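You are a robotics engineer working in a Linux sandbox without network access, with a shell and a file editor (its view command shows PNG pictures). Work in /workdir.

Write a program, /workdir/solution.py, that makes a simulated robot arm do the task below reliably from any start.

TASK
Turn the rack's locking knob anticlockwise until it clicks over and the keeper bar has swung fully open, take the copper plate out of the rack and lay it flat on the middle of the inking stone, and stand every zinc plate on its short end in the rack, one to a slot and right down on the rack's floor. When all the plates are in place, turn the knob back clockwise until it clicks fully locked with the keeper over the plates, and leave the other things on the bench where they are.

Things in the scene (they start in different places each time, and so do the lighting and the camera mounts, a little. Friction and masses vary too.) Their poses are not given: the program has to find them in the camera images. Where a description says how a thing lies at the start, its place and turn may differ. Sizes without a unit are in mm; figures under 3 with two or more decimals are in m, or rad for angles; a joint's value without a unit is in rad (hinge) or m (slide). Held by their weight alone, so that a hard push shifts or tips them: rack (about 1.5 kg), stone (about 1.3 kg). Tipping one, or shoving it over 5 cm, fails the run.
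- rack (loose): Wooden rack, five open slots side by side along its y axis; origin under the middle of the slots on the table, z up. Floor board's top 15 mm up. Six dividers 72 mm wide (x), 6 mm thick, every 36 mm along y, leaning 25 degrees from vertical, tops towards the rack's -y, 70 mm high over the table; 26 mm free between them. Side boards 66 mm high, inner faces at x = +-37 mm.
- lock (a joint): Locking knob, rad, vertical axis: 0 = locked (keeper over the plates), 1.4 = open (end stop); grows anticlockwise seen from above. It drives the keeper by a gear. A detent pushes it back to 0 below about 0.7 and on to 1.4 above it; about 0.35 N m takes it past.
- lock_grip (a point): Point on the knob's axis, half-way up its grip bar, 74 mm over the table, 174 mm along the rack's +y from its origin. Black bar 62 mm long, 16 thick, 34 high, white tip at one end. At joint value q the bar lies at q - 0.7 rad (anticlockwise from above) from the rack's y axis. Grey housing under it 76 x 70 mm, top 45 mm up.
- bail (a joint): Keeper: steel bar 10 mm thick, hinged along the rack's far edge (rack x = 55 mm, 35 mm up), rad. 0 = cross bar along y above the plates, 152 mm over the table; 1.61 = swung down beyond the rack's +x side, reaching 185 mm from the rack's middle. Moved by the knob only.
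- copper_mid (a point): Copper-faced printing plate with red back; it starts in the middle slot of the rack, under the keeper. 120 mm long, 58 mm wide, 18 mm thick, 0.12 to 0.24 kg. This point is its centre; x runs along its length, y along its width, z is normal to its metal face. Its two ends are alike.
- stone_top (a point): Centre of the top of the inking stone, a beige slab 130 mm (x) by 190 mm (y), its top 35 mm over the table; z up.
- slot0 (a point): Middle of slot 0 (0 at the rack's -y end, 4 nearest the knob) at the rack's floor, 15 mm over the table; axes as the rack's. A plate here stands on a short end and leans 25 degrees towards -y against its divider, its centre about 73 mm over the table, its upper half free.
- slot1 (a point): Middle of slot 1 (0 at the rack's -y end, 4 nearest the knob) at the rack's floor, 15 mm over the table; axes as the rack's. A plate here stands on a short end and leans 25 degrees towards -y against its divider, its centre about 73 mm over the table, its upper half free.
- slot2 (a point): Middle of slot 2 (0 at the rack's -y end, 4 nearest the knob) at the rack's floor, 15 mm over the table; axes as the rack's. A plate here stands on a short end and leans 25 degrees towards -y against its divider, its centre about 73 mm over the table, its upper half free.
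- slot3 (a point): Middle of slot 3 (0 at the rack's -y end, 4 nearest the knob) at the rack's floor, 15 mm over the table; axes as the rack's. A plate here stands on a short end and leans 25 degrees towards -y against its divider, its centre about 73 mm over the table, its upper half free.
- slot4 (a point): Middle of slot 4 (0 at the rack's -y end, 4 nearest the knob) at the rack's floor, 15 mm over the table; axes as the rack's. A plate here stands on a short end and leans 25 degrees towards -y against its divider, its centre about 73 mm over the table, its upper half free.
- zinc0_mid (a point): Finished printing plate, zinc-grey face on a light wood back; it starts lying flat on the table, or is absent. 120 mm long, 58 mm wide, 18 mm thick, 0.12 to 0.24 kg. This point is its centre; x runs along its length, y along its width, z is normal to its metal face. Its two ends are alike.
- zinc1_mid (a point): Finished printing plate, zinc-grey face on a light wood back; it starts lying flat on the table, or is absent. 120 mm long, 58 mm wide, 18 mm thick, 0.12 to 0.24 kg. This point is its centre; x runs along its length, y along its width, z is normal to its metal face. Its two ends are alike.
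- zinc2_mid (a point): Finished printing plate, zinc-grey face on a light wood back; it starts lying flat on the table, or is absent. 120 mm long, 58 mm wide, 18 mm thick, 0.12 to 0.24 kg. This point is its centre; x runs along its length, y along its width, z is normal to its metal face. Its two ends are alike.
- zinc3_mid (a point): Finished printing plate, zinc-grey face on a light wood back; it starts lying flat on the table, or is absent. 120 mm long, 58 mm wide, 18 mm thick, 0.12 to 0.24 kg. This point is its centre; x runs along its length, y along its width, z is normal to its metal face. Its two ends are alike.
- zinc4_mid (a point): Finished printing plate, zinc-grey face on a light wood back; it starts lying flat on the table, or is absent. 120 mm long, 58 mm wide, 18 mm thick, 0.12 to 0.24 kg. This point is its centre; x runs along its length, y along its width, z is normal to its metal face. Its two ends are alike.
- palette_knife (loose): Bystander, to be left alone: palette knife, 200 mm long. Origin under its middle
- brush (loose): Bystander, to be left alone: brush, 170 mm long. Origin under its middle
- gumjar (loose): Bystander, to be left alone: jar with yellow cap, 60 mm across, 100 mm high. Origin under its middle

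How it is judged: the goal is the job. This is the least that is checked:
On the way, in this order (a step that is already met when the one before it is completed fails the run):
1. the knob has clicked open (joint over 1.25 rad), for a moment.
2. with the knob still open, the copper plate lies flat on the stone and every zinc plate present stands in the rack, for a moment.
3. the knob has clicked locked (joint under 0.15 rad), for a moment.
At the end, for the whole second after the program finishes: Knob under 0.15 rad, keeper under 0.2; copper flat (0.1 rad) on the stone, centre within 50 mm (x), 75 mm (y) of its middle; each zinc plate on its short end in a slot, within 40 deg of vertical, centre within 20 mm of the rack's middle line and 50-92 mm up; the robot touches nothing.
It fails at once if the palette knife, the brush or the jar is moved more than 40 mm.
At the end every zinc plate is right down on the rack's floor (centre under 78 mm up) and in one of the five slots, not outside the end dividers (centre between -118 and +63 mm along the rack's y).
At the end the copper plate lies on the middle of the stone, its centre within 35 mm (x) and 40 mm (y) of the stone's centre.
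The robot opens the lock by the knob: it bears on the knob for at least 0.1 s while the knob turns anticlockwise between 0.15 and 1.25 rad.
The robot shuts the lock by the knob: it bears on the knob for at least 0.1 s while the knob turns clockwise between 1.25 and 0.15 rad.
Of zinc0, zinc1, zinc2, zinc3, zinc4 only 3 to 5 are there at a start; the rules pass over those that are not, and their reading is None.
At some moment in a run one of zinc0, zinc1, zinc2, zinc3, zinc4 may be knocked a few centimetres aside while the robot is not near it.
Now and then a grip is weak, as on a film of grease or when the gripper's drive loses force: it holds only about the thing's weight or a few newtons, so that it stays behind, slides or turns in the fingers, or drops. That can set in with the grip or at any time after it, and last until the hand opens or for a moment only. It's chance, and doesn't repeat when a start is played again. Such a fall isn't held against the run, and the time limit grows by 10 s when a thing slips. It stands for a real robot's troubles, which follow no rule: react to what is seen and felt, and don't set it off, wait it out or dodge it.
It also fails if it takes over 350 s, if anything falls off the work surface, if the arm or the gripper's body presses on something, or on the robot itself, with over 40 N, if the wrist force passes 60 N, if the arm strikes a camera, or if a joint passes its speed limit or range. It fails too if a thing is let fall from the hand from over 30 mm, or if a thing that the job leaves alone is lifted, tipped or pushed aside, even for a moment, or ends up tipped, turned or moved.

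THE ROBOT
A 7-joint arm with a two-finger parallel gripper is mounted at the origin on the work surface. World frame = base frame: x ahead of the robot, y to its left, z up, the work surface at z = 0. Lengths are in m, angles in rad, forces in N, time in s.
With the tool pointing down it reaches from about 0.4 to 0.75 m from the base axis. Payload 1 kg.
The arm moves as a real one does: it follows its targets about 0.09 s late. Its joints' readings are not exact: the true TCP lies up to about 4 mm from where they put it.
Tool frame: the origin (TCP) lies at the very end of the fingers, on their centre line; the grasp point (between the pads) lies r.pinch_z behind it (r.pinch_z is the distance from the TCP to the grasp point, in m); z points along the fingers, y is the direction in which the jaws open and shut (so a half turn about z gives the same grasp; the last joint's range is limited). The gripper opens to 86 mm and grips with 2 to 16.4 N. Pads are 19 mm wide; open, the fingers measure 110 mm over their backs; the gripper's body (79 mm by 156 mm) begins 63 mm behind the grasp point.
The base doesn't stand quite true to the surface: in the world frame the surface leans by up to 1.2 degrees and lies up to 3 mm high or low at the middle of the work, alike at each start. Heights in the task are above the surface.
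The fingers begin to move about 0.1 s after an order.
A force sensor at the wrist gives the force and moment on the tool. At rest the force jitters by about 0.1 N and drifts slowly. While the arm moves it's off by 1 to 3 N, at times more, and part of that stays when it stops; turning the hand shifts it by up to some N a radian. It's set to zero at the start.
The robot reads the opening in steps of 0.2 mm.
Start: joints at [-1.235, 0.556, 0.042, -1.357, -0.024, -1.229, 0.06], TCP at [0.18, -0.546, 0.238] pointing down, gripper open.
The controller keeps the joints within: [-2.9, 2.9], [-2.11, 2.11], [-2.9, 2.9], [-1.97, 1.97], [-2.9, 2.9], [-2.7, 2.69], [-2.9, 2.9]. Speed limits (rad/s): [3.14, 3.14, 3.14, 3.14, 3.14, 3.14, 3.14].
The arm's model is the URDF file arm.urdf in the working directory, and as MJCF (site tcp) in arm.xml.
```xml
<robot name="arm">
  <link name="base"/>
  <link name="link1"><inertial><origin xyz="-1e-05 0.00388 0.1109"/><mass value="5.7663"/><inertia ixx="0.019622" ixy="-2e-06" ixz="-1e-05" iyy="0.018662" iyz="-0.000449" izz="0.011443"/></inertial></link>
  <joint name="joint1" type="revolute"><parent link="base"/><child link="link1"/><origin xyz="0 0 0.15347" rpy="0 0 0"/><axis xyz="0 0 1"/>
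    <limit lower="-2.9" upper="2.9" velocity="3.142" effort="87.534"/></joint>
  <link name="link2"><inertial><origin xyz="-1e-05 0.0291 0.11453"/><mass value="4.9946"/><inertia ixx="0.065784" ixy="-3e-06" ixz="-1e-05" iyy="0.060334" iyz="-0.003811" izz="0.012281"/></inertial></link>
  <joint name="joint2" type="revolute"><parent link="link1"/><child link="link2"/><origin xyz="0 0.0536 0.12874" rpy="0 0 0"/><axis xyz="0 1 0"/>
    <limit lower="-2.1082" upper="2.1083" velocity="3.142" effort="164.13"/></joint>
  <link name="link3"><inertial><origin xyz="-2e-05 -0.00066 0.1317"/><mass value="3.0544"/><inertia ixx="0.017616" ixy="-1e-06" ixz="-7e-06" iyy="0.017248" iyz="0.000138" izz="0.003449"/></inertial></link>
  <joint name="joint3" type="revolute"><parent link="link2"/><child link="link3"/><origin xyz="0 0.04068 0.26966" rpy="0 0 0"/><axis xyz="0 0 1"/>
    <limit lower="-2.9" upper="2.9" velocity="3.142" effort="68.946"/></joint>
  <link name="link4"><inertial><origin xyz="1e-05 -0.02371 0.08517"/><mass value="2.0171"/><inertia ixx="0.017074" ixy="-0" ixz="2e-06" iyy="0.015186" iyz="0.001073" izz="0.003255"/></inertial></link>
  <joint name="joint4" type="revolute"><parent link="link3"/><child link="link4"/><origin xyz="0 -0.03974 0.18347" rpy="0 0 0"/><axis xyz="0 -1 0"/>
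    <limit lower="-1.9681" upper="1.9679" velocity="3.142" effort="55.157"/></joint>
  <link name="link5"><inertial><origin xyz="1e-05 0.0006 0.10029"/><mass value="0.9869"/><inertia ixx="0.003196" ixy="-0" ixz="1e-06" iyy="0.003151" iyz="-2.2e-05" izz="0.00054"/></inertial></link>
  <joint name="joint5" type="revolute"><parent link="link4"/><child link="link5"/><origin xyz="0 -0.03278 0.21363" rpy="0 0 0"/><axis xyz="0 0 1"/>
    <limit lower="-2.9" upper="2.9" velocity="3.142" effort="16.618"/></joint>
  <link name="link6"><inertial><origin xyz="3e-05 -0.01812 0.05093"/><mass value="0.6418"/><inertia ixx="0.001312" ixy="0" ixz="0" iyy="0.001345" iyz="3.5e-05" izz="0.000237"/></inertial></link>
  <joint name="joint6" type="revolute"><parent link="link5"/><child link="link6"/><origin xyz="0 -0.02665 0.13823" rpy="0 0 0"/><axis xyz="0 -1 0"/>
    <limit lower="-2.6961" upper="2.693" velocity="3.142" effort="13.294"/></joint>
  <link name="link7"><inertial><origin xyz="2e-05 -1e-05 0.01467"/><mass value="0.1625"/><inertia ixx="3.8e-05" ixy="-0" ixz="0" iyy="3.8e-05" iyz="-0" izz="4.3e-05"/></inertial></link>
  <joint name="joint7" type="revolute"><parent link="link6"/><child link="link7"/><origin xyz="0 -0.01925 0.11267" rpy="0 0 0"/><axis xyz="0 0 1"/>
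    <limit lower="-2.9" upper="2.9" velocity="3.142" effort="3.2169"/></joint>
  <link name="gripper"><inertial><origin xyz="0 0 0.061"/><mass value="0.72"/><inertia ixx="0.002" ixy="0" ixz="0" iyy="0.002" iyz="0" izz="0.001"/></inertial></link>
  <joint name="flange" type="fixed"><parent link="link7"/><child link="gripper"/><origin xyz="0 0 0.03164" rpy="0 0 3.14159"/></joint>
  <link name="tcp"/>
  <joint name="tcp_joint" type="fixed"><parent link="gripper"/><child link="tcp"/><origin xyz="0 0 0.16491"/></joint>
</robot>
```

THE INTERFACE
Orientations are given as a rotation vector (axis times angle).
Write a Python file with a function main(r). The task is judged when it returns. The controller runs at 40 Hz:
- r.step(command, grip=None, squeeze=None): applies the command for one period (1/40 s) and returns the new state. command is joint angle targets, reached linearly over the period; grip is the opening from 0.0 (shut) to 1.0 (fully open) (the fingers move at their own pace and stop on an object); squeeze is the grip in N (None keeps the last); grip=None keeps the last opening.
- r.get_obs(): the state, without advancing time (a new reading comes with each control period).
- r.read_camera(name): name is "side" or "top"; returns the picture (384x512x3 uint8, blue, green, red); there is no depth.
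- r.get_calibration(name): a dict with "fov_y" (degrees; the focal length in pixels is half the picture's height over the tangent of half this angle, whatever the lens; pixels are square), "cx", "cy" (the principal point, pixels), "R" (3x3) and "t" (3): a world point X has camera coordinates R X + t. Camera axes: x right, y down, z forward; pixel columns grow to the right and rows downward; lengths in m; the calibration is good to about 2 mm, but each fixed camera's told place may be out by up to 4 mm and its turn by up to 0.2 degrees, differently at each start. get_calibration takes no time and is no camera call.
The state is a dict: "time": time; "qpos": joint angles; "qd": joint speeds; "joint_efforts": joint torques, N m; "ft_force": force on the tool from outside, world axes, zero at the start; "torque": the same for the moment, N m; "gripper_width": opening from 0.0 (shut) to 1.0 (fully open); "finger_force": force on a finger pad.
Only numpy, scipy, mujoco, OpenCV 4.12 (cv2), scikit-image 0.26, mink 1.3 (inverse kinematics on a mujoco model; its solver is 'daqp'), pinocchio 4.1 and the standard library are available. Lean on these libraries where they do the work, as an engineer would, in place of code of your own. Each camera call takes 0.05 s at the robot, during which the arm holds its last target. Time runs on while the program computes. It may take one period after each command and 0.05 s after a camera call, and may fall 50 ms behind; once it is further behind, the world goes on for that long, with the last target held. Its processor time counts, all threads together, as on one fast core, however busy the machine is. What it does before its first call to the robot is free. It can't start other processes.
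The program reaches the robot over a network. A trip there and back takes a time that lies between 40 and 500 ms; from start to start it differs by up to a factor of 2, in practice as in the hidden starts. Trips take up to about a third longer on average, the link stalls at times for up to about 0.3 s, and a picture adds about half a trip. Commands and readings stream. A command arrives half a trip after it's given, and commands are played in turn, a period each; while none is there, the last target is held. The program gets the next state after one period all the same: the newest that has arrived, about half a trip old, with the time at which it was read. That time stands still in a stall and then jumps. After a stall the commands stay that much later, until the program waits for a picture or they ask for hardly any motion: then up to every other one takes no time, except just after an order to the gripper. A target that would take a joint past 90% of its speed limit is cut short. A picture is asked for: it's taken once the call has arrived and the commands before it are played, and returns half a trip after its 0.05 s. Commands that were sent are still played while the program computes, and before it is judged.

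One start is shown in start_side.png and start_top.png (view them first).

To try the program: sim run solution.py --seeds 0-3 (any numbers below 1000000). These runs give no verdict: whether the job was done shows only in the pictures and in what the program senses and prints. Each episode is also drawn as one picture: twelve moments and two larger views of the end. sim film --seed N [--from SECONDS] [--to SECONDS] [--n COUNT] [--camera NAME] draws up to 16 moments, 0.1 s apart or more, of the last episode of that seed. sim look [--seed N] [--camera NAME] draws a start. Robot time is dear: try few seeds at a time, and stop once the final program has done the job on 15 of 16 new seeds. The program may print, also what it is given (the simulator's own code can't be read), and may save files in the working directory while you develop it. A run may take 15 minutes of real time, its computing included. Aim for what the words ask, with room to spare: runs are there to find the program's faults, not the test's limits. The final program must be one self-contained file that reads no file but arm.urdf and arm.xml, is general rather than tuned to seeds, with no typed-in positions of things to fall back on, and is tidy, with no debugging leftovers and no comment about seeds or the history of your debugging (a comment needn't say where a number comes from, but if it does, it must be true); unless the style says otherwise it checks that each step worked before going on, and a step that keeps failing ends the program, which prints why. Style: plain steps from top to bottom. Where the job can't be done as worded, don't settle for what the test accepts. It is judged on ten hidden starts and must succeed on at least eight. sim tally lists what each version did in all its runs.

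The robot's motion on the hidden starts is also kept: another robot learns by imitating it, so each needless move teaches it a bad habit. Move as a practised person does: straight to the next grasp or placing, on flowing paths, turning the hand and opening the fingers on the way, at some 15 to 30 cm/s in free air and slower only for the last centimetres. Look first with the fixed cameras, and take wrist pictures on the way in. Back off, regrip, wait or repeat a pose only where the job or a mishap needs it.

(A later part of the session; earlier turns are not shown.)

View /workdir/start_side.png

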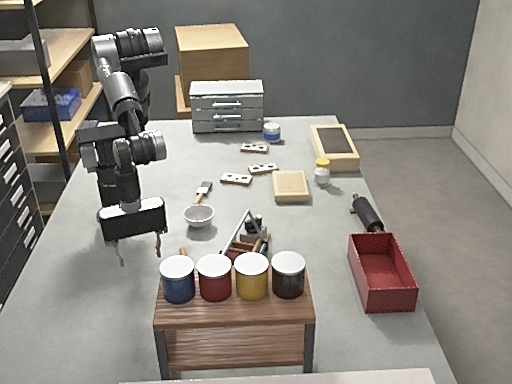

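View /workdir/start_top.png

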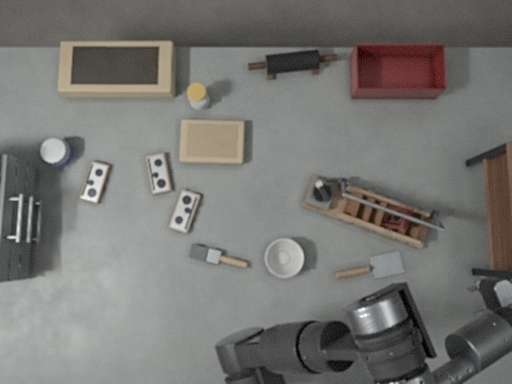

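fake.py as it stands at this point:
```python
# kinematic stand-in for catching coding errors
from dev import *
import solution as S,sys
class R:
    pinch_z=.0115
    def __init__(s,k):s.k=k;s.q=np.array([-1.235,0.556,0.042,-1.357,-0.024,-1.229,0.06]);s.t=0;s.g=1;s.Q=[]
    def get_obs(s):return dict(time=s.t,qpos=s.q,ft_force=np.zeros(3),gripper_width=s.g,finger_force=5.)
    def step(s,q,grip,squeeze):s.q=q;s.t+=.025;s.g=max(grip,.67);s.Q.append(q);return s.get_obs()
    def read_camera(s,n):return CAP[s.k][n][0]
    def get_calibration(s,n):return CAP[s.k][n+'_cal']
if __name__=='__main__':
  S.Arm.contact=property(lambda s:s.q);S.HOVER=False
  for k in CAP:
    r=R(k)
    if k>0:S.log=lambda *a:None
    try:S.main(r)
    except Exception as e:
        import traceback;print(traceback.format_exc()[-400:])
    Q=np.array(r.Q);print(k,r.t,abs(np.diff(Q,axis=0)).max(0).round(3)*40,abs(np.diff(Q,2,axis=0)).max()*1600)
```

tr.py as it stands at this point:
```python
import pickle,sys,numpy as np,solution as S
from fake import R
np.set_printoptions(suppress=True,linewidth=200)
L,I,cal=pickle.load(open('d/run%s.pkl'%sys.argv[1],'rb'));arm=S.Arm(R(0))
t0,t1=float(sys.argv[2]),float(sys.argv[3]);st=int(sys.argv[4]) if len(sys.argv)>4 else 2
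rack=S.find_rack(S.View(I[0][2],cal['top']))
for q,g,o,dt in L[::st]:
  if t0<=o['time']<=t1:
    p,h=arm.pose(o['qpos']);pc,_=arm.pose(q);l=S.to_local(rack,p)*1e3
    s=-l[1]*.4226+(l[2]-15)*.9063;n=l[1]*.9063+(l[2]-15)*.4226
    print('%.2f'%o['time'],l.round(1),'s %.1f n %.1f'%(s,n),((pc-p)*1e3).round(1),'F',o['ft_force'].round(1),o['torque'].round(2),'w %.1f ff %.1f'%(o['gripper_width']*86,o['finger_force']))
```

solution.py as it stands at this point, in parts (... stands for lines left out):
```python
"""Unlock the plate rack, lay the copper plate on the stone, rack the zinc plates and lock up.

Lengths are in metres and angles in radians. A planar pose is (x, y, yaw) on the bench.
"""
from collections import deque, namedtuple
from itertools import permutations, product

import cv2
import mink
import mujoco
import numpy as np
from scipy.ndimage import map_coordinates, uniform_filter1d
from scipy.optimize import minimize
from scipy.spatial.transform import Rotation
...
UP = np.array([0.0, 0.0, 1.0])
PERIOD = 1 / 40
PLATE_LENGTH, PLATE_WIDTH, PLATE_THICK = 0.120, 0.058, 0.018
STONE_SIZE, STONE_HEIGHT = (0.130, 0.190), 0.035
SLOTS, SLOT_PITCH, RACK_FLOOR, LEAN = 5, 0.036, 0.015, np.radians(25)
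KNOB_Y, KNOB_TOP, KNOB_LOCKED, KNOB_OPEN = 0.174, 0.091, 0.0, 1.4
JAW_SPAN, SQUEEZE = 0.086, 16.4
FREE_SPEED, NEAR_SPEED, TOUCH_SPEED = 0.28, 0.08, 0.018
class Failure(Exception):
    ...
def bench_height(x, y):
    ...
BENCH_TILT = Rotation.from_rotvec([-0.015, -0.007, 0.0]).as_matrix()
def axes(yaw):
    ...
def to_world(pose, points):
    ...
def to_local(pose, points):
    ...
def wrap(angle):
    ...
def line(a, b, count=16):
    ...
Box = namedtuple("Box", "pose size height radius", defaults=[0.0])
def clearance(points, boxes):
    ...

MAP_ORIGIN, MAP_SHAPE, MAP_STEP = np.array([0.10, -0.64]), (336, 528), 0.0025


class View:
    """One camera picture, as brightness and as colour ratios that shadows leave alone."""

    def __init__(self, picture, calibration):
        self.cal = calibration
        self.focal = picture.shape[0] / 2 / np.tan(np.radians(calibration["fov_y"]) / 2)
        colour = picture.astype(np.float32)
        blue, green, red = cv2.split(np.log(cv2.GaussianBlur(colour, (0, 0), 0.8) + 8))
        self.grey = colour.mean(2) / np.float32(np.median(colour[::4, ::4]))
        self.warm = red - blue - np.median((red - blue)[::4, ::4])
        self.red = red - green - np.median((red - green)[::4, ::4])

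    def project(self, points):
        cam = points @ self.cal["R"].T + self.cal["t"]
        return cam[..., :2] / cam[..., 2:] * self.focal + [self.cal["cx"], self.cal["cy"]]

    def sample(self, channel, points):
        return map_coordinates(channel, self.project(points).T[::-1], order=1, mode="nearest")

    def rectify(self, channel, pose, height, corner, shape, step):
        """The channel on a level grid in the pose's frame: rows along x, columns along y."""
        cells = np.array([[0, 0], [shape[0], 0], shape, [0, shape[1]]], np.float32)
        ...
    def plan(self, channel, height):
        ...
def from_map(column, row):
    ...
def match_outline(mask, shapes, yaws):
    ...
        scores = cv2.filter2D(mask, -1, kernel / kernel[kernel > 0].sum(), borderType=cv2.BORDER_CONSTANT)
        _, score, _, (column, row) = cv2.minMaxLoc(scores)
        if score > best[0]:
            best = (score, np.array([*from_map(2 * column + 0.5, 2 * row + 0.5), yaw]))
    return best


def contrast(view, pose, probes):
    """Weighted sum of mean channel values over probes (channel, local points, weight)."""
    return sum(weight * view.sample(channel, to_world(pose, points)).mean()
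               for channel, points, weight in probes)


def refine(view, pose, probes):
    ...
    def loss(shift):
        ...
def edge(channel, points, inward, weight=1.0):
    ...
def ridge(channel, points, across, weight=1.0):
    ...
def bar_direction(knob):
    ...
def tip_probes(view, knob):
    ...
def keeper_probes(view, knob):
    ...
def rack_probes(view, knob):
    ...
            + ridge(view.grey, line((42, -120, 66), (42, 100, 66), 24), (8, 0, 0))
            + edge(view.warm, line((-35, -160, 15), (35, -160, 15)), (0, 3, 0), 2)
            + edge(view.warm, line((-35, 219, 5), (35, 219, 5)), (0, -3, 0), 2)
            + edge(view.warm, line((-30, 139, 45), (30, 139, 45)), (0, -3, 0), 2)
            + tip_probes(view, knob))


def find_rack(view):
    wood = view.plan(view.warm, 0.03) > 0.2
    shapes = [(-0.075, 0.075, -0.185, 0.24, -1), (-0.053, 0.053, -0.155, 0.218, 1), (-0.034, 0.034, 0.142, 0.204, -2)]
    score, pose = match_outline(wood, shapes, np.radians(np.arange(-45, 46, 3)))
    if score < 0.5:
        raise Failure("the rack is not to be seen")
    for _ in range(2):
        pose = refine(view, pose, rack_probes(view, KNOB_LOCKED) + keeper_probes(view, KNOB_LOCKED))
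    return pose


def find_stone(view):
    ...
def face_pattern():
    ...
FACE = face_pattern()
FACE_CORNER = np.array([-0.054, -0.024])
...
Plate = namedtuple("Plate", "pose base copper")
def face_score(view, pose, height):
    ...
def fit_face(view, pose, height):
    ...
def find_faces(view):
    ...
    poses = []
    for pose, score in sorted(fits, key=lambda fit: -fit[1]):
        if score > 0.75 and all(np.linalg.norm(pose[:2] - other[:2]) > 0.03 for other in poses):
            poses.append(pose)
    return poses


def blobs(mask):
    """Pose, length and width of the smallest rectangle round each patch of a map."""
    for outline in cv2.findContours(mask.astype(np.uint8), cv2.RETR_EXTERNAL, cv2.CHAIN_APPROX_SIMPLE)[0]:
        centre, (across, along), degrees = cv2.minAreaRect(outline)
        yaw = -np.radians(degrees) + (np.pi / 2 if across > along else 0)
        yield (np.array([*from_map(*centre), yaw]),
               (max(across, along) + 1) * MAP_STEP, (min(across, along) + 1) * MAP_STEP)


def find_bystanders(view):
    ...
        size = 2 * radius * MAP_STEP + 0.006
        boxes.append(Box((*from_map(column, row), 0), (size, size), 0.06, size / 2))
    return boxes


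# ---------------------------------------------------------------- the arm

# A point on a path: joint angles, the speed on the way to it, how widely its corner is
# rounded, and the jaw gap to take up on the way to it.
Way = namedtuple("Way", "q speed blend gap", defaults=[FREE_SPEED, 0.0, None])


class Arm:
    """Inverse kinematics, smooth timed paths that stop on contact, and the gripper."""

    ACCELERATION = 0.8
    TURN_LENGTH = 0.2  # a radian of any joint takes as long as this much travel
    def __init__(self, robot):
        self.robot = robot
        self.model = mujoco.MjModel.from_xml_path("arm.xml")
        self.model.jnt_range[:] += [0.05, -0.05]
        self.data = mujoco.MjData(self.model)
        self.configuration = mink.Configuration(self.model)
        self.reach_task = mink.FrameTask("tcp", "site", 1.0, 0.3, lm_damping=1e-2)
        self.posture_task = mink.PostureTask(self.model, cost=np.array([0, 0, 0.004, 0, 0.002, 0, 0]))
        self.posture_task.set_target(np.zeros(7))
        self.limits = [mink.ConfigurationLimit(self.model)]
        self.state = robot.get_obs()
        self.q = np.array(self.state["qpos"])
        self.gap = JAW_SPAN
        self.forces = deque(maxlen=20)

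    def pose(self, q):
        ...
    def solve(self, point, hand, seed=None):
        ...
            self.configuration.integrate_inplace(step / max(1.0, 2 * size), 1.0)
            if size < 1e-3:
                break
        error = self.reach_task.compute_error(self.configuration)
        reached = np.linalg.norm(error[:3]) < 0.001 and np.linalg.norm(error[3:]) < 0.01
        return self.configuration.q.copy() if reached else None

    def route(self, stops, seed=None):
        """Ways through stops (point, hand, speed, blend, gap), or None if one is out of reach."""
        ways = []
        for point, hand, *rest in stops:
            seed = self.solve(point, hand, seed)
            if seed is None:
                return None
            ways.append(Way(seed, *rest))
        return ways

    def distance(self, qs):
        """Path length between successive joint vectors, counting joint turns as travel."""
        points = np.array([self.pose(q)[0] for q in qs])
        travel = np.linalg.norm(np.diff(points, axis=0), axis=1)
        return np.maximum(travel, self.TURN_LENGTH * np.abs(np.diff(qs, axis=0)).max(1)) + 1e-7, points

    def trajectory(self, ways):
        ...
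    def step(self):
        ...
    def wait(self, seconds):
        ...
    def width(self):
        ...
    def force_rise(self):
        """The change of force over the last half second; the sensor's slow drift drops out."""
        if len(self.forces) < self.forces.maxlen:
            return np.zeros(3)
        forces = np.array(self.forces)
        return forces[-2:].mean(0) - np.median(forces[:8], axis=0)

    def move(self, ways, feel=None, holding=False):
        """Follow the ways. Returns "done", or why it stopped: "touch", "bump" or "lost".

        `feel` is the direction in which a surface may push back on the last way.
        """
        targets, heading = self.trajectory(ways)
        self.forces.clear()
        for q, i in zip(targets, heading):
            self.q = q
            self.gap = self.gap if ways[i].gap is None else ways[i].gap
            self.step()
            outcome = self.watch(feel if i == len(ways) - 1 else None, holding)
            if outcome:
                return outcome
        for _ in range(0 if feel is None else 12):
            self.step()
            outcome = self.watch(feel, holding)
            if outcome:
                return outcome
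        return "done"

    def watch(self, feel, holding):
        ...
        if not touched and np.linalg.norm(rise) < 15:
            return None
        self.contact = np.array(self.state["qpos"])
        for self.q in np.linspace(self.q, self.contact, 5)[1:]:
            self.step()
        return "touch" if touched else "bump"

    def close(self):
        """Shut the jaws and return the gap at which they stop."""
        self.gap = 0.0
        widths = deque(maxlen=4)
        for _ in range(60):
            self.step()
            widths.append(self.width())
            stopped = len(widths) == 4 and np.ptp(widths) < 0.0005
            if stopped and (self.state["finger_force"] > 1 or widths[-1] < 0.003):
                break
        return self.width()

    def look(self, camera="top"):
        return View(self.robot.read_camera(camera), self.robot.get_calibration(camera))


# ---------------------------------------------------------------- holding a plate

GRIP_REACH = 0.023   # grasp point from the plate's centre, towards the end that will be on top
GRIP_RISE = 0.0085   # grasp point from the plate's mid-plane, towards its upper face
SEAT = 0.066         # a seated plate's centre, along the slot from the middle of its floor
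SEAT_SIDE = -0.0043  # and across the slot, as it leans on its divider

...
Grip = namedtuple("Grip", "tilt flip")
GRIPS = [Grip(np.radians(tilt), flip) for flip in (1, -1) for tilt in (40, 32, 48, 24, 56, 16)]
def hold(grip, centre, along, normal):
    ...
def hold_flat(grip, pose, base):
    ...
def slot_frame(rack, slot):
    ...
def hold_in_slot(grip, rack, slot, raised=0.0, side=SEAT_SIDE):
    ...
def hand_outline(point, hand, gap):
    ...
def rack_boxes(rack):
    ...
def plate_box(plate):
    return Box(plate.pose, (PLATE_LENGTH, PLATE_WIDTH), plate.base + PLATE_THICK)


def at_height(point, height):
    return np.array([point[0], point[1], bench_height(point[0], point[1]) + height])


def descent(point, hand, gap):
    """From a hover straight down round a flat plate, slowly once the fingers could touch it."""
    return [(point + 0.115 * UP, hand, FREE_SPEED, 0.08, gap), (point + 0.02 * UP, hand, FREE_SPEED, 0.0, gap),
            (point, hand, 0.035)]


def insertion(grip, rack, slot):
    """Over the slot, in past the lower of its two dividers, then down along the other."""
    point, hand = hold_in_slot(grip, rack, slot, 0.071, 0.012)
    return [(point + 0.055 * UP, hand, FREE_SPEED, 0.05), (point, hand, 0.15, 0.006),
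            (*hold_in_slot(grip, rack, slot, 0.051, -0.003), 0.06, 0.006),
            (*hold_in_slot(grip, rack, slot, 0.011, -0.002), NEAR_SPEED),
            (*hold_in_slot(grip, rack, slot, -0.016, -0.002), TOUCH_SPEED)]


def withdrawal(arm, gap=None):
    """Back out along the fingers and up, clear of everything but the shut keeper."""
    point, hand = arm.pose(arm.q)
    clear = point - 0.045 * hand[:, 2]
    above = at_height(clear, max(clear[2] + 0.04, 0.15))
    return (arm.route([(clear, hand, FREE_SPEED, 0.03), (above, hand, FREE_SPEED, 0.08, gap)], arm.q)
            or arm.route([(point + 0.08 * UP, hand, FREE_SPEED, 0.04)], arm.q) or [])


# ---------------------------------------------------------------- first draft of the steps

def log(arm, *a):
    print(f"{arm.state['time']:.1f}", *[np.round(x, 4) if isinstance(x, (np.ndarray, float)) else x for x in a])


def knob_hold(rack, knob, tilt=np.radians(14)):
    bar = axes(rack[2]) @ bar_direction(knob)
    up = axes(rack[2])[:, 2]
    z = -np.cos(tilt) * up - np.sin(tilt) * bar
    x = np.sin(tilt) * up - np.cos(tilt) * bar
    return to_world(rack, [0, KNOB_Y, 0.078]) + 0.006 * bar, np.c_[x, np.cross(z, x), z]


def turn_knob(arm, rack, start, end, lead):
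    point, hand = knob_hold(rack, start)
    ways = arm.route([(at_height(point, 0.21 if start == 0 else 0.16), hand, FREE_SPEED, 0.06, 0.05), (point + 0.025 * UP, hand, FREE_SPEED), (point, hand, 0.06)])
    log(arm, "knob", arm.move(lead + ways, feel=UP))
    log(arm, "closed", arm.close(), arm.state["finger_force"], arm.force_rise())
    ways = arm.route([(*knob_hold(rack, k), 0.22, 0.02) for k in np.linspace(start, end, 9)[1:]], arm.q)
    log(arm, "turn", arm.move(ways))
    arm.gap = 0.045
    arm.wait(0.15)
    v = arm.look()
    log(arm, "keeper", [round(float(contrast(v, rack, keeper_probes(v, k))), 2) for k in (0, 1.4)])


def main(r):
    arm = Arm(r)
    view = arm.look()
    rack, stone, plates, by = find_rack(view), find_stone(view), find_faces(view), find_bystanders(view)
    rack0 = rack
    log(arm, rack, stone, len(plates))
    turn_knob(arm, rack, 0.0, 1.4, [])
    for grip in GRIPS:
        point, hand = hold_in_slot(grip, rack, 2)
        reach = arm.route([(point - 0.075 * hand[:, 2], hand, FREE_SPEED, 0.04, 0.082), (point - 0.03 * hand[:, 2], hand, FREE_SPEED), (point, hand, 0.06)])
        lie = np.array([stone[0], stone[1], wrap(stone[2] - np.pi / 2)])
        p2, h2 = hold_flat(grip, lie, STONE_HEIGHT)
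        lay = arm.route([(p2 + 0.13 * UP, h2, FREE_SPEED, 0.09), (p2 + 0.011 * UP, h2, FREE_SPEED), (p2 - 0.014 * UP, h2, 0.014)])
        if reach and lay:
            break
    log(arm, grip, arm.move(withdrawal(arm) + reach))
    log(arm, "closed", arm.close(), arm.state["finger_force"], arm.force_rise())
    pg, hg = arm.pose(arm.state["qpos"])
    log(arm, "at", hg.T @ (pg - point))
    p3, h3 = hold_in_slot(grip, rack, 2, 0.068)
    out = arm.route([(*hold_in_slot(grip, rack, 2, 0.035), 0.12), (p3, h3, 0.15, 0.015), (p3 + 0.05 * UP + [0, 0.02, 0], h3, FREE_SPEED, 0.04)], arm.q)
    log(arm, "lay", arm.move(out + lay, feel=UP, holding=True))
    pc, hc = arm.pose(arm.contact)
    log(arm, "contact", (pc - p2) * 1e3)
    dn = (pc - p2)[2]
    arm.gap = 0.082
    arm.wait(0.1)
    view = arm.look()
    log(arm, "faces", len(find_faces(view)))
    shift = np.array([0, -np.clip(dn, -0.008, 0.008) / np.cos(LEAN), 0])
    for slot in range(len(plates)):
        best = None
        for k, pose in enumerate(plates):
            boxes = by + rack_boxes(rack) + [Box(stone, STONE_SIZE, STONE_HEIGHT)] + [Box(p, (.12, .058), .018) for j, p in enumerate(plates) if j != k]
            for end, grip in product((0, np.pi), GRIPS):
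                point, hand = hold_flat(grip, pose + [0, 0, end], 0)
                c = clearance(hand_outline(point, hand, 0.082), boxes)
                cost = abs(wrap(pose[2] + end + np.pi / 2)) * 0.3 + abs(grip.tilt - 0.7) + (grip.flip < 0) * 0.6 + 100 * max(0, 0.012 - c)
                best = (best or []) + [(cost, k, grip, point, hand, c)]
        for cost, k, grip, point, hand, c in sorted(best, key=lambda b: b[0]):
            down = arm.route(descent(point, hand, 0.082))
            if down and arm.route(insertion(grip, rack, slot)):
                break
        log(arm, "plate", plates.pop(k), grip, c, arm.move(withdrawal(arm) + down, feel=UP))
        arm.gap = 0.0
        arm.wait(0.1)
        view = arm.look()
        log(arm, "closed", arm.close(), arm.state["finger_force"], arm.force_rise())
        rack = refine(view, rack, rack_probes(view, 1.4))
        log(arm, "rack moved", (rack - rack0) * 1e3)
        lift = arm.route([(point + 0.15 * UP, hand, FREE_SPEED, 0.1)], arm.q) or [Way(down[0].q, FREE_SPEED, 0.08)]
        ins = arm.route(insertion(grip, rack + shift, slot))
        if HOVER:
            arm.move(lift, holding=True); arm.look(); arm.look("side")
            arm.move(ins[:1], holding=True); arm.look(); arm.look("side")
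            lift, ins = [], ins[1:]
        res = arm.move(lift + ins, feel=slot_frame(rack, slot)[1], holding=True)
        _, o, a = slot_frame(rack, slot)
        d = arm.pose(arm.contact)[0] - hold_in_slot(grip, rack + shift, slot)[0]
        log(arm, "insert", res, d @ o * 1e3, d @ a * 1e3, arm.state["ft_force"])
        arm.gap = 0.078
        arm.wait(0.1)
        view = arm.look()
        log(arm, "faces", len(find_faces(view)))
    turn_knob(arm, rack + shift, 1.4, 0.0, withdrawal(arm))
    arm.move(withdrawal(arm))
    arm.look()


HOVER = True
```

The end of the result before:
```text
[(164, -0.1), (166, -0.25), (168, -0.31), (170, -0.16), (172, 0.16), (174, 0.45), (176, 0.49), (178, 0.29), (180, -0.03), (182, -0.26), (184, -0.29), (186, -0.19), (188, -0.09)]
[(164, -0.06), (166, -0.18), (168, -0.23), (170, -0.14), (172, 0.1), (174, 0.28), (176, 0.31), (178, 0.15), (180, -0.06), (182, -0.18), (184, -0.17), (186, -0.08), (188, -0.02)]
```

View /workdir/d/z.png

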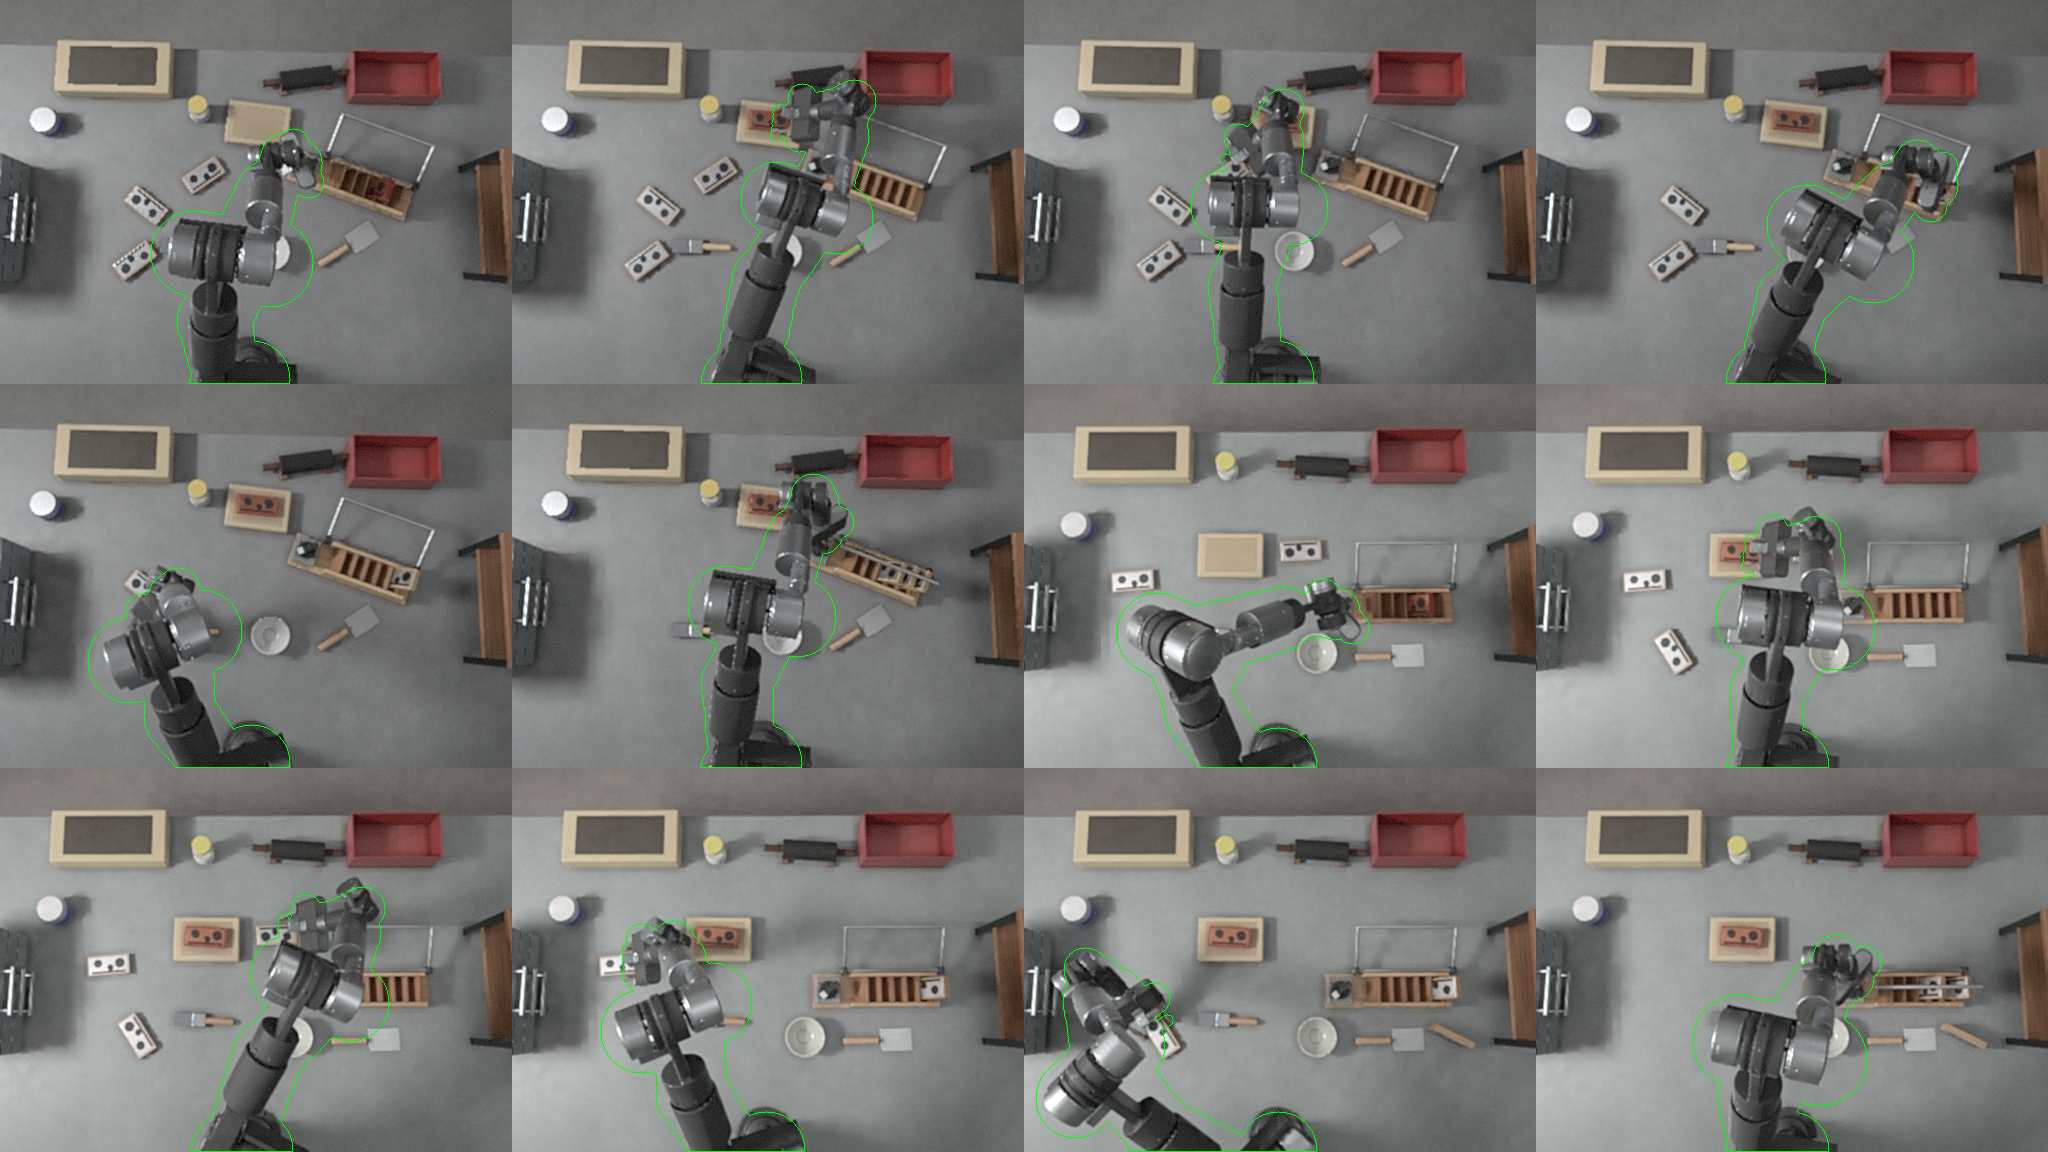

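```bash
cd /workdir; cp solution.py d/draft1.py; python - <<'E'
s=open('solution.py').read()
def rep(a,b):
    global s
    assert s.count(a)==1,(s.count(a),a);s=s.replace(a,b)
def between(a,b,new):
    global s
    i=s.index(a);j=s.index(b,i) if b else len(s);s=s[:i]+new+s[j:]
rep('from itertools import permutations, product','from itertools import product')
between('    def __init__(self, picture, calibration):','    def sample(self','''    def __init__(self, picture, calibration, arm_spheres, camera_error):
        self.rotation = calibration["R"]
        self.offset = calibration["t"] + self.rotation @ camera_error
        self.centre = np.array([calibration["cx"], calibration["cy"]])
        self.focal = picture.shape[0] / 2 / np.tan(np.radians(calibration["fov_y"]) / 2)
        colour = picture.astype(np.float32)
        blue, green, red = cv2.split(np.log(cv2.GaussianBlur(colour, (0, 0), 0.8) + 8))
        self.grey = colour.mean(2) / np.float32(np.median(colour[::4, ::4]))
        self.warm = red - blue - np.median((red - blue)[::4, ::4])
        self.red = red - green - np.median((red - green)[::4, ::4])
        self.arm = np.zeros_like(self.grey)
        for point, radius in arm_spheres:
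            depth = (self.rotation @ point + self.offset)[2]
            cv2.circle(self.arm, tuple(self.project(point).astype(int)), int(radius * self.focal / depth), 1.0, -1)

    def project(self, points):
        seen = points @ self.rotation.T + self.offset
        return seen[..., :2] / seen[..., 2:] * self.focal + self.centre

    def along_ray(self, pose, height, new_height):
        """The pose that looks the same as this one if its thing is really at another height."""
        point, eye = to_world(pose, [0, 0, height]), -self.rotation.T @ self.offset
        point += (eye - point) * (new_height - height) / (eye[2] - point[2])
        return np.array([*(point - new_height * BENCH_TILT[:, 2])[:2], pose[2]])

    def hidden(self, points):
        """Whether the arm is in front of each point."""
        return self.sample(self.arm, points) > 0.5

''')
between('def contrast(view','def find_rack','''# Compares one channel of a view at points shifted by each of `shifts`, summed with `weights`.
Probe = namedtuple("Probe", "channel points shifts weights")


def edge(channel, points, inward, weight=2.0):
    """A step up in the channel towards `inward` (mm)."""
    return Probe(channel, points, np.outer([1e-3, -1e-3], inward), np.array([weight, -weight]))


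def ridge(points):
    """A bright line, about a centimetre wide, that runs along y."""
    return Probe("grey", points, np.outer([0, 1, -1], [0.008, 0, 0]), np.array([2.0, -1.0, -1.0]))


def scorer(view, pose, probes):
    """The probes' contrast as a function of pose, leaving out what the arm hides at this pose."""
    rows = {}
    for channel, points, shifts, weights in probes:
        shown = points[~view.hidden(to_world(pose, points))]
        rows.setdefault(channel, []).append(np.c_[(shown[:, None] + shifts).reshape(-1, 3),
                                                  np.tile(weights / len(points), len(shown))])
    rows = {channel: np.vstack(parts) for channel, parts in rows.items()}
    return lambda at: sum(view.sample(getattr(view, channel), to_world(at, part[:, :3])) @ part[:, 3]
                          for channel, part in rows.items())


def refine(view, pose, probes):
    """The nearby pose at which the probes show most contrast."""
    contrast, unit = scorer(view, pose, probes), np.array([0.001, 0.001, 0.006])
    fit = minimize(lambda shift: -contrast(pose + shift * unit), np.zeros(3), method="Nelder-Mead",
                   options={"initial_simplex": np.vstack([np.zeros(3), 4 * np.eye(3)]) - 1, "xatol": 0.1, "fatol": 1.0})
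    return pose + fit.x * unit


def bar_direction(knob):
    """Direction of the knob's white tip in the rack's frame."""
    return np.array([-np.sin(knob - 0.7), np.cos(knob - 0.7), 0.0])


def white_tip(knob):
    ring = np.array([[np.cos(a), np.sin(a), 0] for a in np.arange(8) * np.pi / 4])
    tip = np.array([0, KNOB_Y, KNOB_TOP]) + 0.0235 * bar_direction(knob)
    return Probe("grey", tip[None], np.vstack([0.005 * ring, 0.012 * ring]), np.repeat([1, -1], 8) / 8)


SIDE_BOARDS = [ridge(line((x, -120, 66), (x, 100, 66), 24)) for x in (-42, 42)]
KNOB_END = [edge("warm", line((-35, 219, 5), (35, 219, 5)), (0, -3, 0)),
            edge("warm", line((-30, 139, 45), (30, 139, 45)), (0, -3, 0))]
SLOT_END = [edge("warm", line((-35, -160, 15), (35, -160, 15)), (0, 3, 0)),
            *(edge("grey", line((x, -133, 66), (x + 6, -133, 66), 4), (0, 3, 0), 0.5) for x in (-45, 39)),
            *(edge("grey", line((-30, y, 70), (30, y, 70)), (0, 3, 0), 0.5) for y in (27, 63))]
KEEPER = {KNOB_LOCKED: ridge(line((0, -130, 152), (0, 60, 152))), KNOB_OPEN: ridge(line((175, -130, 85), (175, 60, 85)))}


def keeper_contrast(view, rack, knob):
    """How clearly the keeper's cross bar shows where this knob position puts it."""
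    contrast = scorer(view, rack, [KEEPER[knob]])
    return max(contrast([*to_world(rack, [x, 0, 0])[:2], rack[2]]) for x in np.linspace(-0.008, 0.008, 9))


def zinc_in_slot(view, rack, slot):
    """Share of the top of a seated plate's face that shows grey and not wood; None if hidden."""
    floor, out, across = slot_frame(rack, slot)
    points = np.array([floor + s * out + 0.001 * across + x * axes(rack[2])[:, 0]
                       for s in np.linspace(0.09, 0.112, 5) for x in np.linspace(-0.014, 0.014, 5)])
    return None if view.hidden(points).mean() > 0.3 else np.mean(view.sample(view.warm, points) < 0.25)


''')
rep('rack_probes(view, KNOB_LOCKED) + keeper_probes(view, KNOB_LOCKED)','SIDE_BOARDS + KNOB_END + SLOT_END + [white_tip(KNOB_LOCKED), KEEPER[KNOB_LOCKED]]')
rep('''def blobs(mask):''','''def find_plates(view, stone):
    """Plates lying flat and face up on the bench or the stone."""
    plates = []
    for pose in find_faces(view):
        raised = view.along_ray(pose, PLATE_THICK, STONE_HEIGHT + PLATE_THICK)
        on_stone = np.all(np.abs(to_local(stone, to_world(raised, np.zeros(3)))[:2]) < np.array(STONE_SIZE) / 2)
        red = view.rectify(view.red, pose, PLATE_THICK, FACE_CORNER, FACE.shape, 0.002).mean()
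        plates.append(Plate(raised if on_stone else pose, STONE_HEIGHT if on_stone else 0.0, red > 0.15))
    return plates


def blobs(mask):''')
rep('''# A point on a path: joint angles, the speed on the way to it, how widely its corner is
# rounded, and the jaw gap to take up on the way to it.
Way = namedtuple("Way", "q speed blend gap", defaults=[FREE_SPEED, 0.0, None])''','''# A point on a path, as grasp point and hand axes or, once solved, as joint angles `q`. Its corner is
# rounded by `blend`. On the way to it the hand keeps under `speed`, takes up the jaw gap `gap`
# and stops if something pushes it in the direction `feel`.
Way = namedtuple("Way", "point hand speed blend gap feel q", defaults=[FREE_SPEED, 0.0, None, None, None])''')
rep('''        self.forces = deque(maxlen=20)
''','''        self.forces = deque(maxlen=20)
        self.camera_error = np.zeros(3)
''')
between('    def route(self','    def distance','''    def route(self, ways, seed=None):
        """The ways with their joint angles, or None if one is out of reach."""
        solved = []
        for way in ways:
            seed = self.solve(way.point, way.hand, seed)
            if seed is None:
                return None
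            solved.append(way._replace(q=seed))
        return solved

''')
between('    def move(self','    def close(self','''    def move(self, ways, holding=False, linger=0.0):
        """Follow solved ways. Returns "done", or why it stopped: "touch", "bump" or "lost".

        The readings come late, so a move that is meant to end on a surface lingers for them.
        """
        targets, heading = self.trajectory(ways)
        self.forces.clear()
        for i in [*range(len(targets)), *[len(targets) - 1] * round(linger / PERIOD)]:
            pace, self.q = targets[i] - self.q, targets[i]
            self.gap = self.gap if ways[heading[i]].gap is None else ways[heading[i]].gap
            self.step()
            if holding and self.width() < PLATE_WIDTH - 0.012:
                for share in np.linspace(1, 0, 8):
                    self.q = self.q + share * pace
                    self.step()
                return "lost"
            reached = np.abs(targets[:i + 1] - self.state["qpos"]).sum(1).argmin()
            feel, rise = ways[heading[reached]].feel, self.force_rise()
            touched = feel is not None and rise @ feel > 4.5
            if touched or np.linalg.norm(rise) > 15:
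                for self.q in np.linspace(self.q, self.state["qpos"], 4)[1:]:
                    self.step()
                return "touch" if touched else "bump"
        return "done"

''')
between('    def look(self','# ---------------------------------------------------------------- holding','''    def spheres(self):
        """Spheres that cover the arm and the gripper."""
        point, hand = self.pose(self.q)
        links, elbow_axis = self.data.xpos, self.data.xmat[4].reshape(3, 3)[:, 1]
        body = point - 0.095 * hand[:, 2]
        limbs = [(links[i], links[i + 1], radius) for i, radius in enumerate((0.1, 0.075, 0.07, 0.06, 0.055, 0.06), 1)]
        limbs += [(links[4] - 0.03 * elbow_axis, links[4] + 0.075 * elbow_axis, 0.068), (links[7], body, 0.06),
                  (body - 0.055 * hand[:, 1], body + 0.055 * hand[:, 1], 0.045),
                  (point - 0.04 * hand[:, 1], point + 0.04 * hand[:, 1], 0.02)]
        return [(centre, radius) for start, end, radius in limbs for centre in np.linspace(start, end, 8)]

    def look(self):
        return View(self.robot.read_camera("top"), self.robot.get_calibration("top"), self.spheres(), self.camera_error)


''')
between('def descent(point',None,'''def descent(point, hand, gap):
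    """From a hover straight down round a flat plate, slowly once the fingers could touch it."""
    return [Way(point + 0.115 * UP, hand, blend=0.08, gap=gap), Way(point + 0.02 * UP, hand),
            Way(point, hand, 0.04, feel=UP)]


def insertion(grip, rack, slot):
    """Over the slot, sideways in above the nearer divider, then down along the farther one."""
    point, hand = hold_in_slot(grip, rack, slot, 0.068, 0.012)
    out = slot_frame(rack, slot)[1]
    return [Way(point + 0.055 * UP, hand, blend=0.05), Way(point, hand, 0.15, 0.006),
            Way(*hold_in_slot(grip, rack, slot, 0.051, -0.003), 0.05, 0.006, feel=out),
            Way(*hold_in_slot(grip, rack, slot, 0.008, -0.002), NEAR_SPEED, feel=out),
            Way(*hold_in_slot(grip, rack, slot, -0.016, -0.002), TOUCH_SPEED, feel=out)]


def laying(point, hand):
    """From a hover down until a held plate lies on its support."""
    return [Way(point + 0.13 * UP, hand, blend=0.08), Way(point + 0.05 * UP, hand),
            Way(point + 0.009 * UP, hand, 0.15), Way(point - 0.014 * UP, hand, TOUCH_SPEED, feel=UP)]


def withdrawal(arm):
    """Back out along the fingers and up, clear of everything but the shut keeper."""
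    point, hand = arm.pose(arm.q)
    clear = point - 0.04 * hand[:, 2]
    above = at_height(clear, max(clear[2] + 0.03, 0.15))
    return (arm.route([Way(clear, hand, blend=0.03), Way(above, hand, blend=0.08)], arm.q)
            or arm.route([Way(at_height(point, 0.15), hand, blend=0.06)], arm.q) or [])


def knob_hold(rack, knob):
    """Hold on the knob's bar, towards its white tip so that the gripper's body clears the keeper."""
    bar, up, tilt = axes(rack[2]) @ bar_direction(knob), axes(rack[2])[:, 2], np.radians(5)
    z, x = -np.cos(tilt) * up - np.sin(tilt) * bar, np.sin(tilt) * up - np.cos(tilt) * bar
    return to_world(rack, [0, KNOB_Y, 0.078]) + 0.015 * bar, np.c_[x, np.cross(z, x), z]


# ---------------------------------------------------------------- what is where

def log(arm, *a):
    print(f"{arm.state['time']:.1f}", *[np.round(x, 4) if isinstance(x, (np.ndarray, float)) else x for x in a])


class Bench:
    """Where everything was last seen."""

    def __init__(self, view):
        self.first_view = view
        self.rack = find_rack(view)
        self.stone = find_stone(view)
        self.bystanders = find_bystanders(view)
        self.plates = [plate for plate in find_plates(view, self.stone) if not plate.copper]
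        self.zinc_count = len(self.plates)
        self.filled = set()
        self.in_sight = list(self.plates)

    def note_plates(self, view):
        """Take the loose plates from this view, keeping those that the arm hides."""
        self.in_sight = find_plates(view, self.stone)
        outline = np.array(list(product((-0.05, 0, 0.05), (-0.02, 0.02), (0.02,))))
        self.plates = self.in_sight + [
            old for old in self.plates if view.hidden(to_world(old.pose, outline)).any()
            and all(np.linalg.norm(old.pose[:2] - new.pose[:2]) > 0.055 for new in self.in_sight)]

    def note_rack(self, view):
        """Follow the rack if it has been nudged, provided that its knob end is in sight."""
        if not view.hidden(to_world(self.rack, np.vstack([probe.points for probe in KNOB_END + SIDE_BOARDS]))).any():
            self.rack = refine(view, self.rack, SIDE_BOARDS + KNOB_END + [white_tip(KNOB_OPEN)])

    def forget(self, plate):
        self.plates = [other for other in self.plates if np.linalg.norm(other.pose[:2] - plate.pose[:2]) > 0.03]

    def obstacles(self, but=None):
        return (self.bystanders + rack_boxes(self.rack) + [Box(self.stone, STONE_SIZE, STONE_HEIGHT)]
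                + [plate_box(plate) for plate in self.plates if plate is not but])


# ---------------------------------------------------------------- the steps

def turn_knob(arm, bench, start, end):
    """Grasp the knob, turn it and let go. Returns where the hand held it before and after."""
    point, hand = knob_hold(bench.rack, start)
    hover = at_height(point, 0.21 if start == KNOB_LOCKED else 0.16)
    reach = arm.route([Way(hover, hand, blend=0.06, gap=0.05), Way(point + 0.028 * UP, hand), Way(point, hand, 0.06, feel=UP)])
    log(arm, "knob", arm.move(withdrawal(arm) * (start == KNOB_OPEN) + reach))
    log(arm, "closed", arm.close(), arm.state["finger_force"], arm.force_rise())
    before = arm.pose(arm.state["qpos"])[0]
    turn = arm.route([Way(*knob_hold(bench.rack, knob), 0.22, 0.02) for knob in np.linspace(start, end, 9)[1:]], arm.q)
    log(arm, "turn", arm.move(turn))
    arm.gap = 0.045
    arm.wait(0.15)
    view = arm.look()
    after = arm.pose(arm.robot.get_obs()["qpos"])[0]
    return view, before - point, after - turn[-1].point


def align_camera(arm, bench, view, lag_before, lag_after):
    probes = SIDE_BOARDS + SLOT_END
    seen = bench.rack + refine(view, bench.rack, probes) - refine(bench.first_view, bench.rack, probes)
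    drag = to_world(seen, [0, KNOB_Y, 0]) - to_world(bench.rack, [0, KNOB_Y, 0])
    b0, b1 = (axes(bench.rack[2]) @ bar_direction(knob) for knob in (KNOB_LOCKED, KNOB_OPEN))
    error = np.linalg.solve(np.eye(3) - np.outer(b1, b0), drag - lag_after + (lag_before @ b0) * b1)
    log(arm, "drag", drag * 1e3, lag_before * 1e3, lag_after * 1e3, "error", error * 1e3, [float(keeper_contrast(view, seen, k)) for k in KEEPER])
    arm.camera_error = error = np.clip(error, -0.007, 0.007) * [1, 1, 0]
    bench.rack, bench.stone = seen - error, bench.stone - error
    bench.plates = [plate._replace(pose=plate.pose - error) for plate in bench.plates]
    bench.bystanders = [box._replace(pose=box.pose - error) for box in bench.bystanders]


def take_copper(arm, bench):
    floor, out, across = slot_frame(bench.rack, 2)
    settle = Rotation.from_rotvec(np.radians(6) * axes(bench.rack[2])[:, 0])
    for grip in GRIPS:
        point, hand = hold(grip, floor + SEAT * out - 0.005 * across, settle.apply(out), settle.apply(across))
        reach = arm.route([Way(point - 0.075 * hand[:, 2], hand, blend=0.04, gap=0.082), Way(point - 0.03 * hand[:, 2], hand),
                           Way(point, hand, 0.06, feel=-hand[:, 2])])
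        target = hold_flat(grip, np.array([*bench.stone[:2], wrap(2 * bench.stone[2]) / 2 - np.pi / 2]), STONE_HEIGHT)
        lay = arm.route(laying(*target))
        if reach and lay:
            break
    log(arm, grip, arm.move(withdrawal(arm) + reach))
    log(arm, "closed", arm.close(), arm.state["finger_force"], arm.force_rise())
    pull = arm.route([Way(point + 0.035 * out, hand, 0.12), Way(point + 0.066 * out, hand, 0.15, 0.015),
                      Way(point + 0.066 * out + 0.045 * UP + 0.02 * across, hand, blend=0.04)], arm.q)
    res = arm.move(pull + lay, holding=True, linger=0.4)
    log(arm, "lay", res, (arm.pose(arm.q)[0] - target[0]) * 1e3)
    arm.gap = 0.082
    arm.wait(0.1)
    bench.note_plates(arm.look())


def plan_pick(arm, bench, plates, onward):
    """The best reachable grasp on one of the plates: clear of its neighbours, with little turning."""
    options = []
    for plate in plates:
        boxes = [box for box in bench.obstacles(plate) if np.linalg.norm(box.pose[:2] - plate.pose[:2]) < 0.4]
        for end, grip in product((0, np.pi), GRIPS):
            pose = plate.pose + [0, 0, end]
            point, hand = hold_flat(grip, pose, plate.base)
            room = clearance(hand_outline(point, hand, 0.082), boxes)
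            cost = (0.3 * abs(wrap(pose[2] + np.pi / 2)) + abs(grip.tilt - GRIPS[0].tilt) + 0.6 * (grip.flip < 0)
                    + 100 * max(0, 0.012 - room) + all(plate is not seen for seen in bench.in_sight))
            options.append((cost, plate, grip, point, hand, room))
    for cost, plate, grip, point, hand, room in sorted(options, key=lambda option: option[0]):
        down = arm.route(descent(point, hand, 0.082))
        if down and onward(grip):
            log(arm, "plan", plate.pose, round(np.degrees(grip.tilt)), grip.flip, room)
            return plate, grip, down
    raise Failure("no plate can be reached")


def main(r):
    arm = Arm(r)
    bench = Bench(arm.look())
    log(arm, bench.rack, bench.stone, bench.zinc_count)
    align_camera(arm, bench, *turn_knob(arm, bench, KNOB_LOCKED, KNOB_OPEN))
    take_copper(arm, bench)
    for attempt in range(9):
        zinc = [plate for plate in bench.plates if not plate.copper]
        if not zinc:
            break
        slot = len(bench.filled)
        plate, grip, down = plan_pick(arm, bench, zinc, lambda grip: arm.route(insertion(grip, bench.rack, slot)))
        res = arm.move(withdrawal(arm) + down)
        arm.gap = 0.0
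        arm.wait(0.1)
        view = arm.look()
        width = arm.close()
        old = bench.rack
        bench.note_rack(view)
        bench.note_plates(view)
        bench.forget(plate)
        log(arm, res, "closed", width, arm.state["finger_force"], arm.force_rise(), "rack", (bench.rack - old) * 1e3, [zinc_in_slot(view, bench.rack, k) for k in range(5)])
        lift = arm.route([Way(down[-1].point + 0.15 * UP, down[-1].hand, blend=0.1)], arm.q) or down[:1]
        res = arm.move(lift + arm.route(insertion(grip, bench.rack, slot)), holding=True, linger=0.4)
        _, o, a = slot_frame(bench.rack, slot)
        d = arm.pose(arm.q)[0] - hold_in_slot(grip, bench.rack, slot)[0]
        log(arm, "insert", res, d @ o * 1e3, d @ a * 1e3)
        if res != "touch" or abs(d @ o) > 0.012:
            arm.look(); r.read_camera("side")
            if res != "lost":
                arm.move(withdrawal(arm)); r.read_camera("side")
                return
            arm.gap = 0.08
            arm.move(arm.route([Way(np.array([0.25, -0.45, 0.25]), knob_hold(bench.rack, 0.7)[1])]))
            bench.note_plates(arm.look()); r.read_camera("side")
            continue
        bench.filled.add(slot)
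        arm.gap = 0.078
        arm.wait(0.1)
        bench.note_plates(arm.look())
        log(arm, "plates", [(p.pose.round(3).tolist(), bool(p.copper)) for p in bench.plates], len(bench.in_sight))
    view, *_ = turn_knob(arm, bench, KNOB_OPEN, KNOB_LOCKED)
    log(arm, [float(keeper_contrast(view, bench.rack, k)) for k in KEEPER], [zinc_in_slot(view, bench.rack, k) for k in range(5)])
    arm.move(withdrawal(arm))
''')
open('solution.py','w').write(s)
E
sed -i "s/S.View(I\[0\]\[2\],cal\['top'\])/S.View(I[0][2],cal['top'],[],np.zeros(3))/" tr.py
python - <<'E'
import re
s=open('/workdir/fake.py').read()
s=s.replace("S.Arm.contact=property(lambda s:s.q);S.HOVER=False","pass").replace("for k in CAP:","for k in (0,):")
open('/workdir/fake.py','w').write(s)
E
python fake.py
```

```text
0.0 [ 0.4099 -0.3534  0.0207] [ 0.5612  0.1312 -0.0873] 3
2.9 knob done
3.0 closed 0.0576 5.0 [0. 0. 0.]
5.2 turn done
5.3 drag [ 0.056  -0.0184  0.0007] [ 0.019  -0.0064  0.0039] [ 0.1124 -0.0443  0.0202] error [-0.0499  0.0185 -0.0194] [1.0420131534337997, 0.01275060698390007]
7.5 Grip(tilt=np.float64(0.6981317007977318), flip=1) done
7.6 closed 0.0576 5.0 [0. 0. 0.]
12.9 lay done [ 4.40000e-03 -2.90000e-03 -1.39974e+01]
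13.0 plan [ 0.5751 -0.0715 -1.5261] 40 1 0.0168
15.4 done closed 0.0576 5.0 [0. 0. 0.] rack [0. 0. 0.] [np.float64(0.48), np.float64(0.4), np.float64(0.4), np.float64(0.4), None]
20.9 insert done -15.993 2.2968
0 21.62499999999984 [0.68 0.68 0.56 0.56 1.08 0.72 1.36] 4.974556838543265
```

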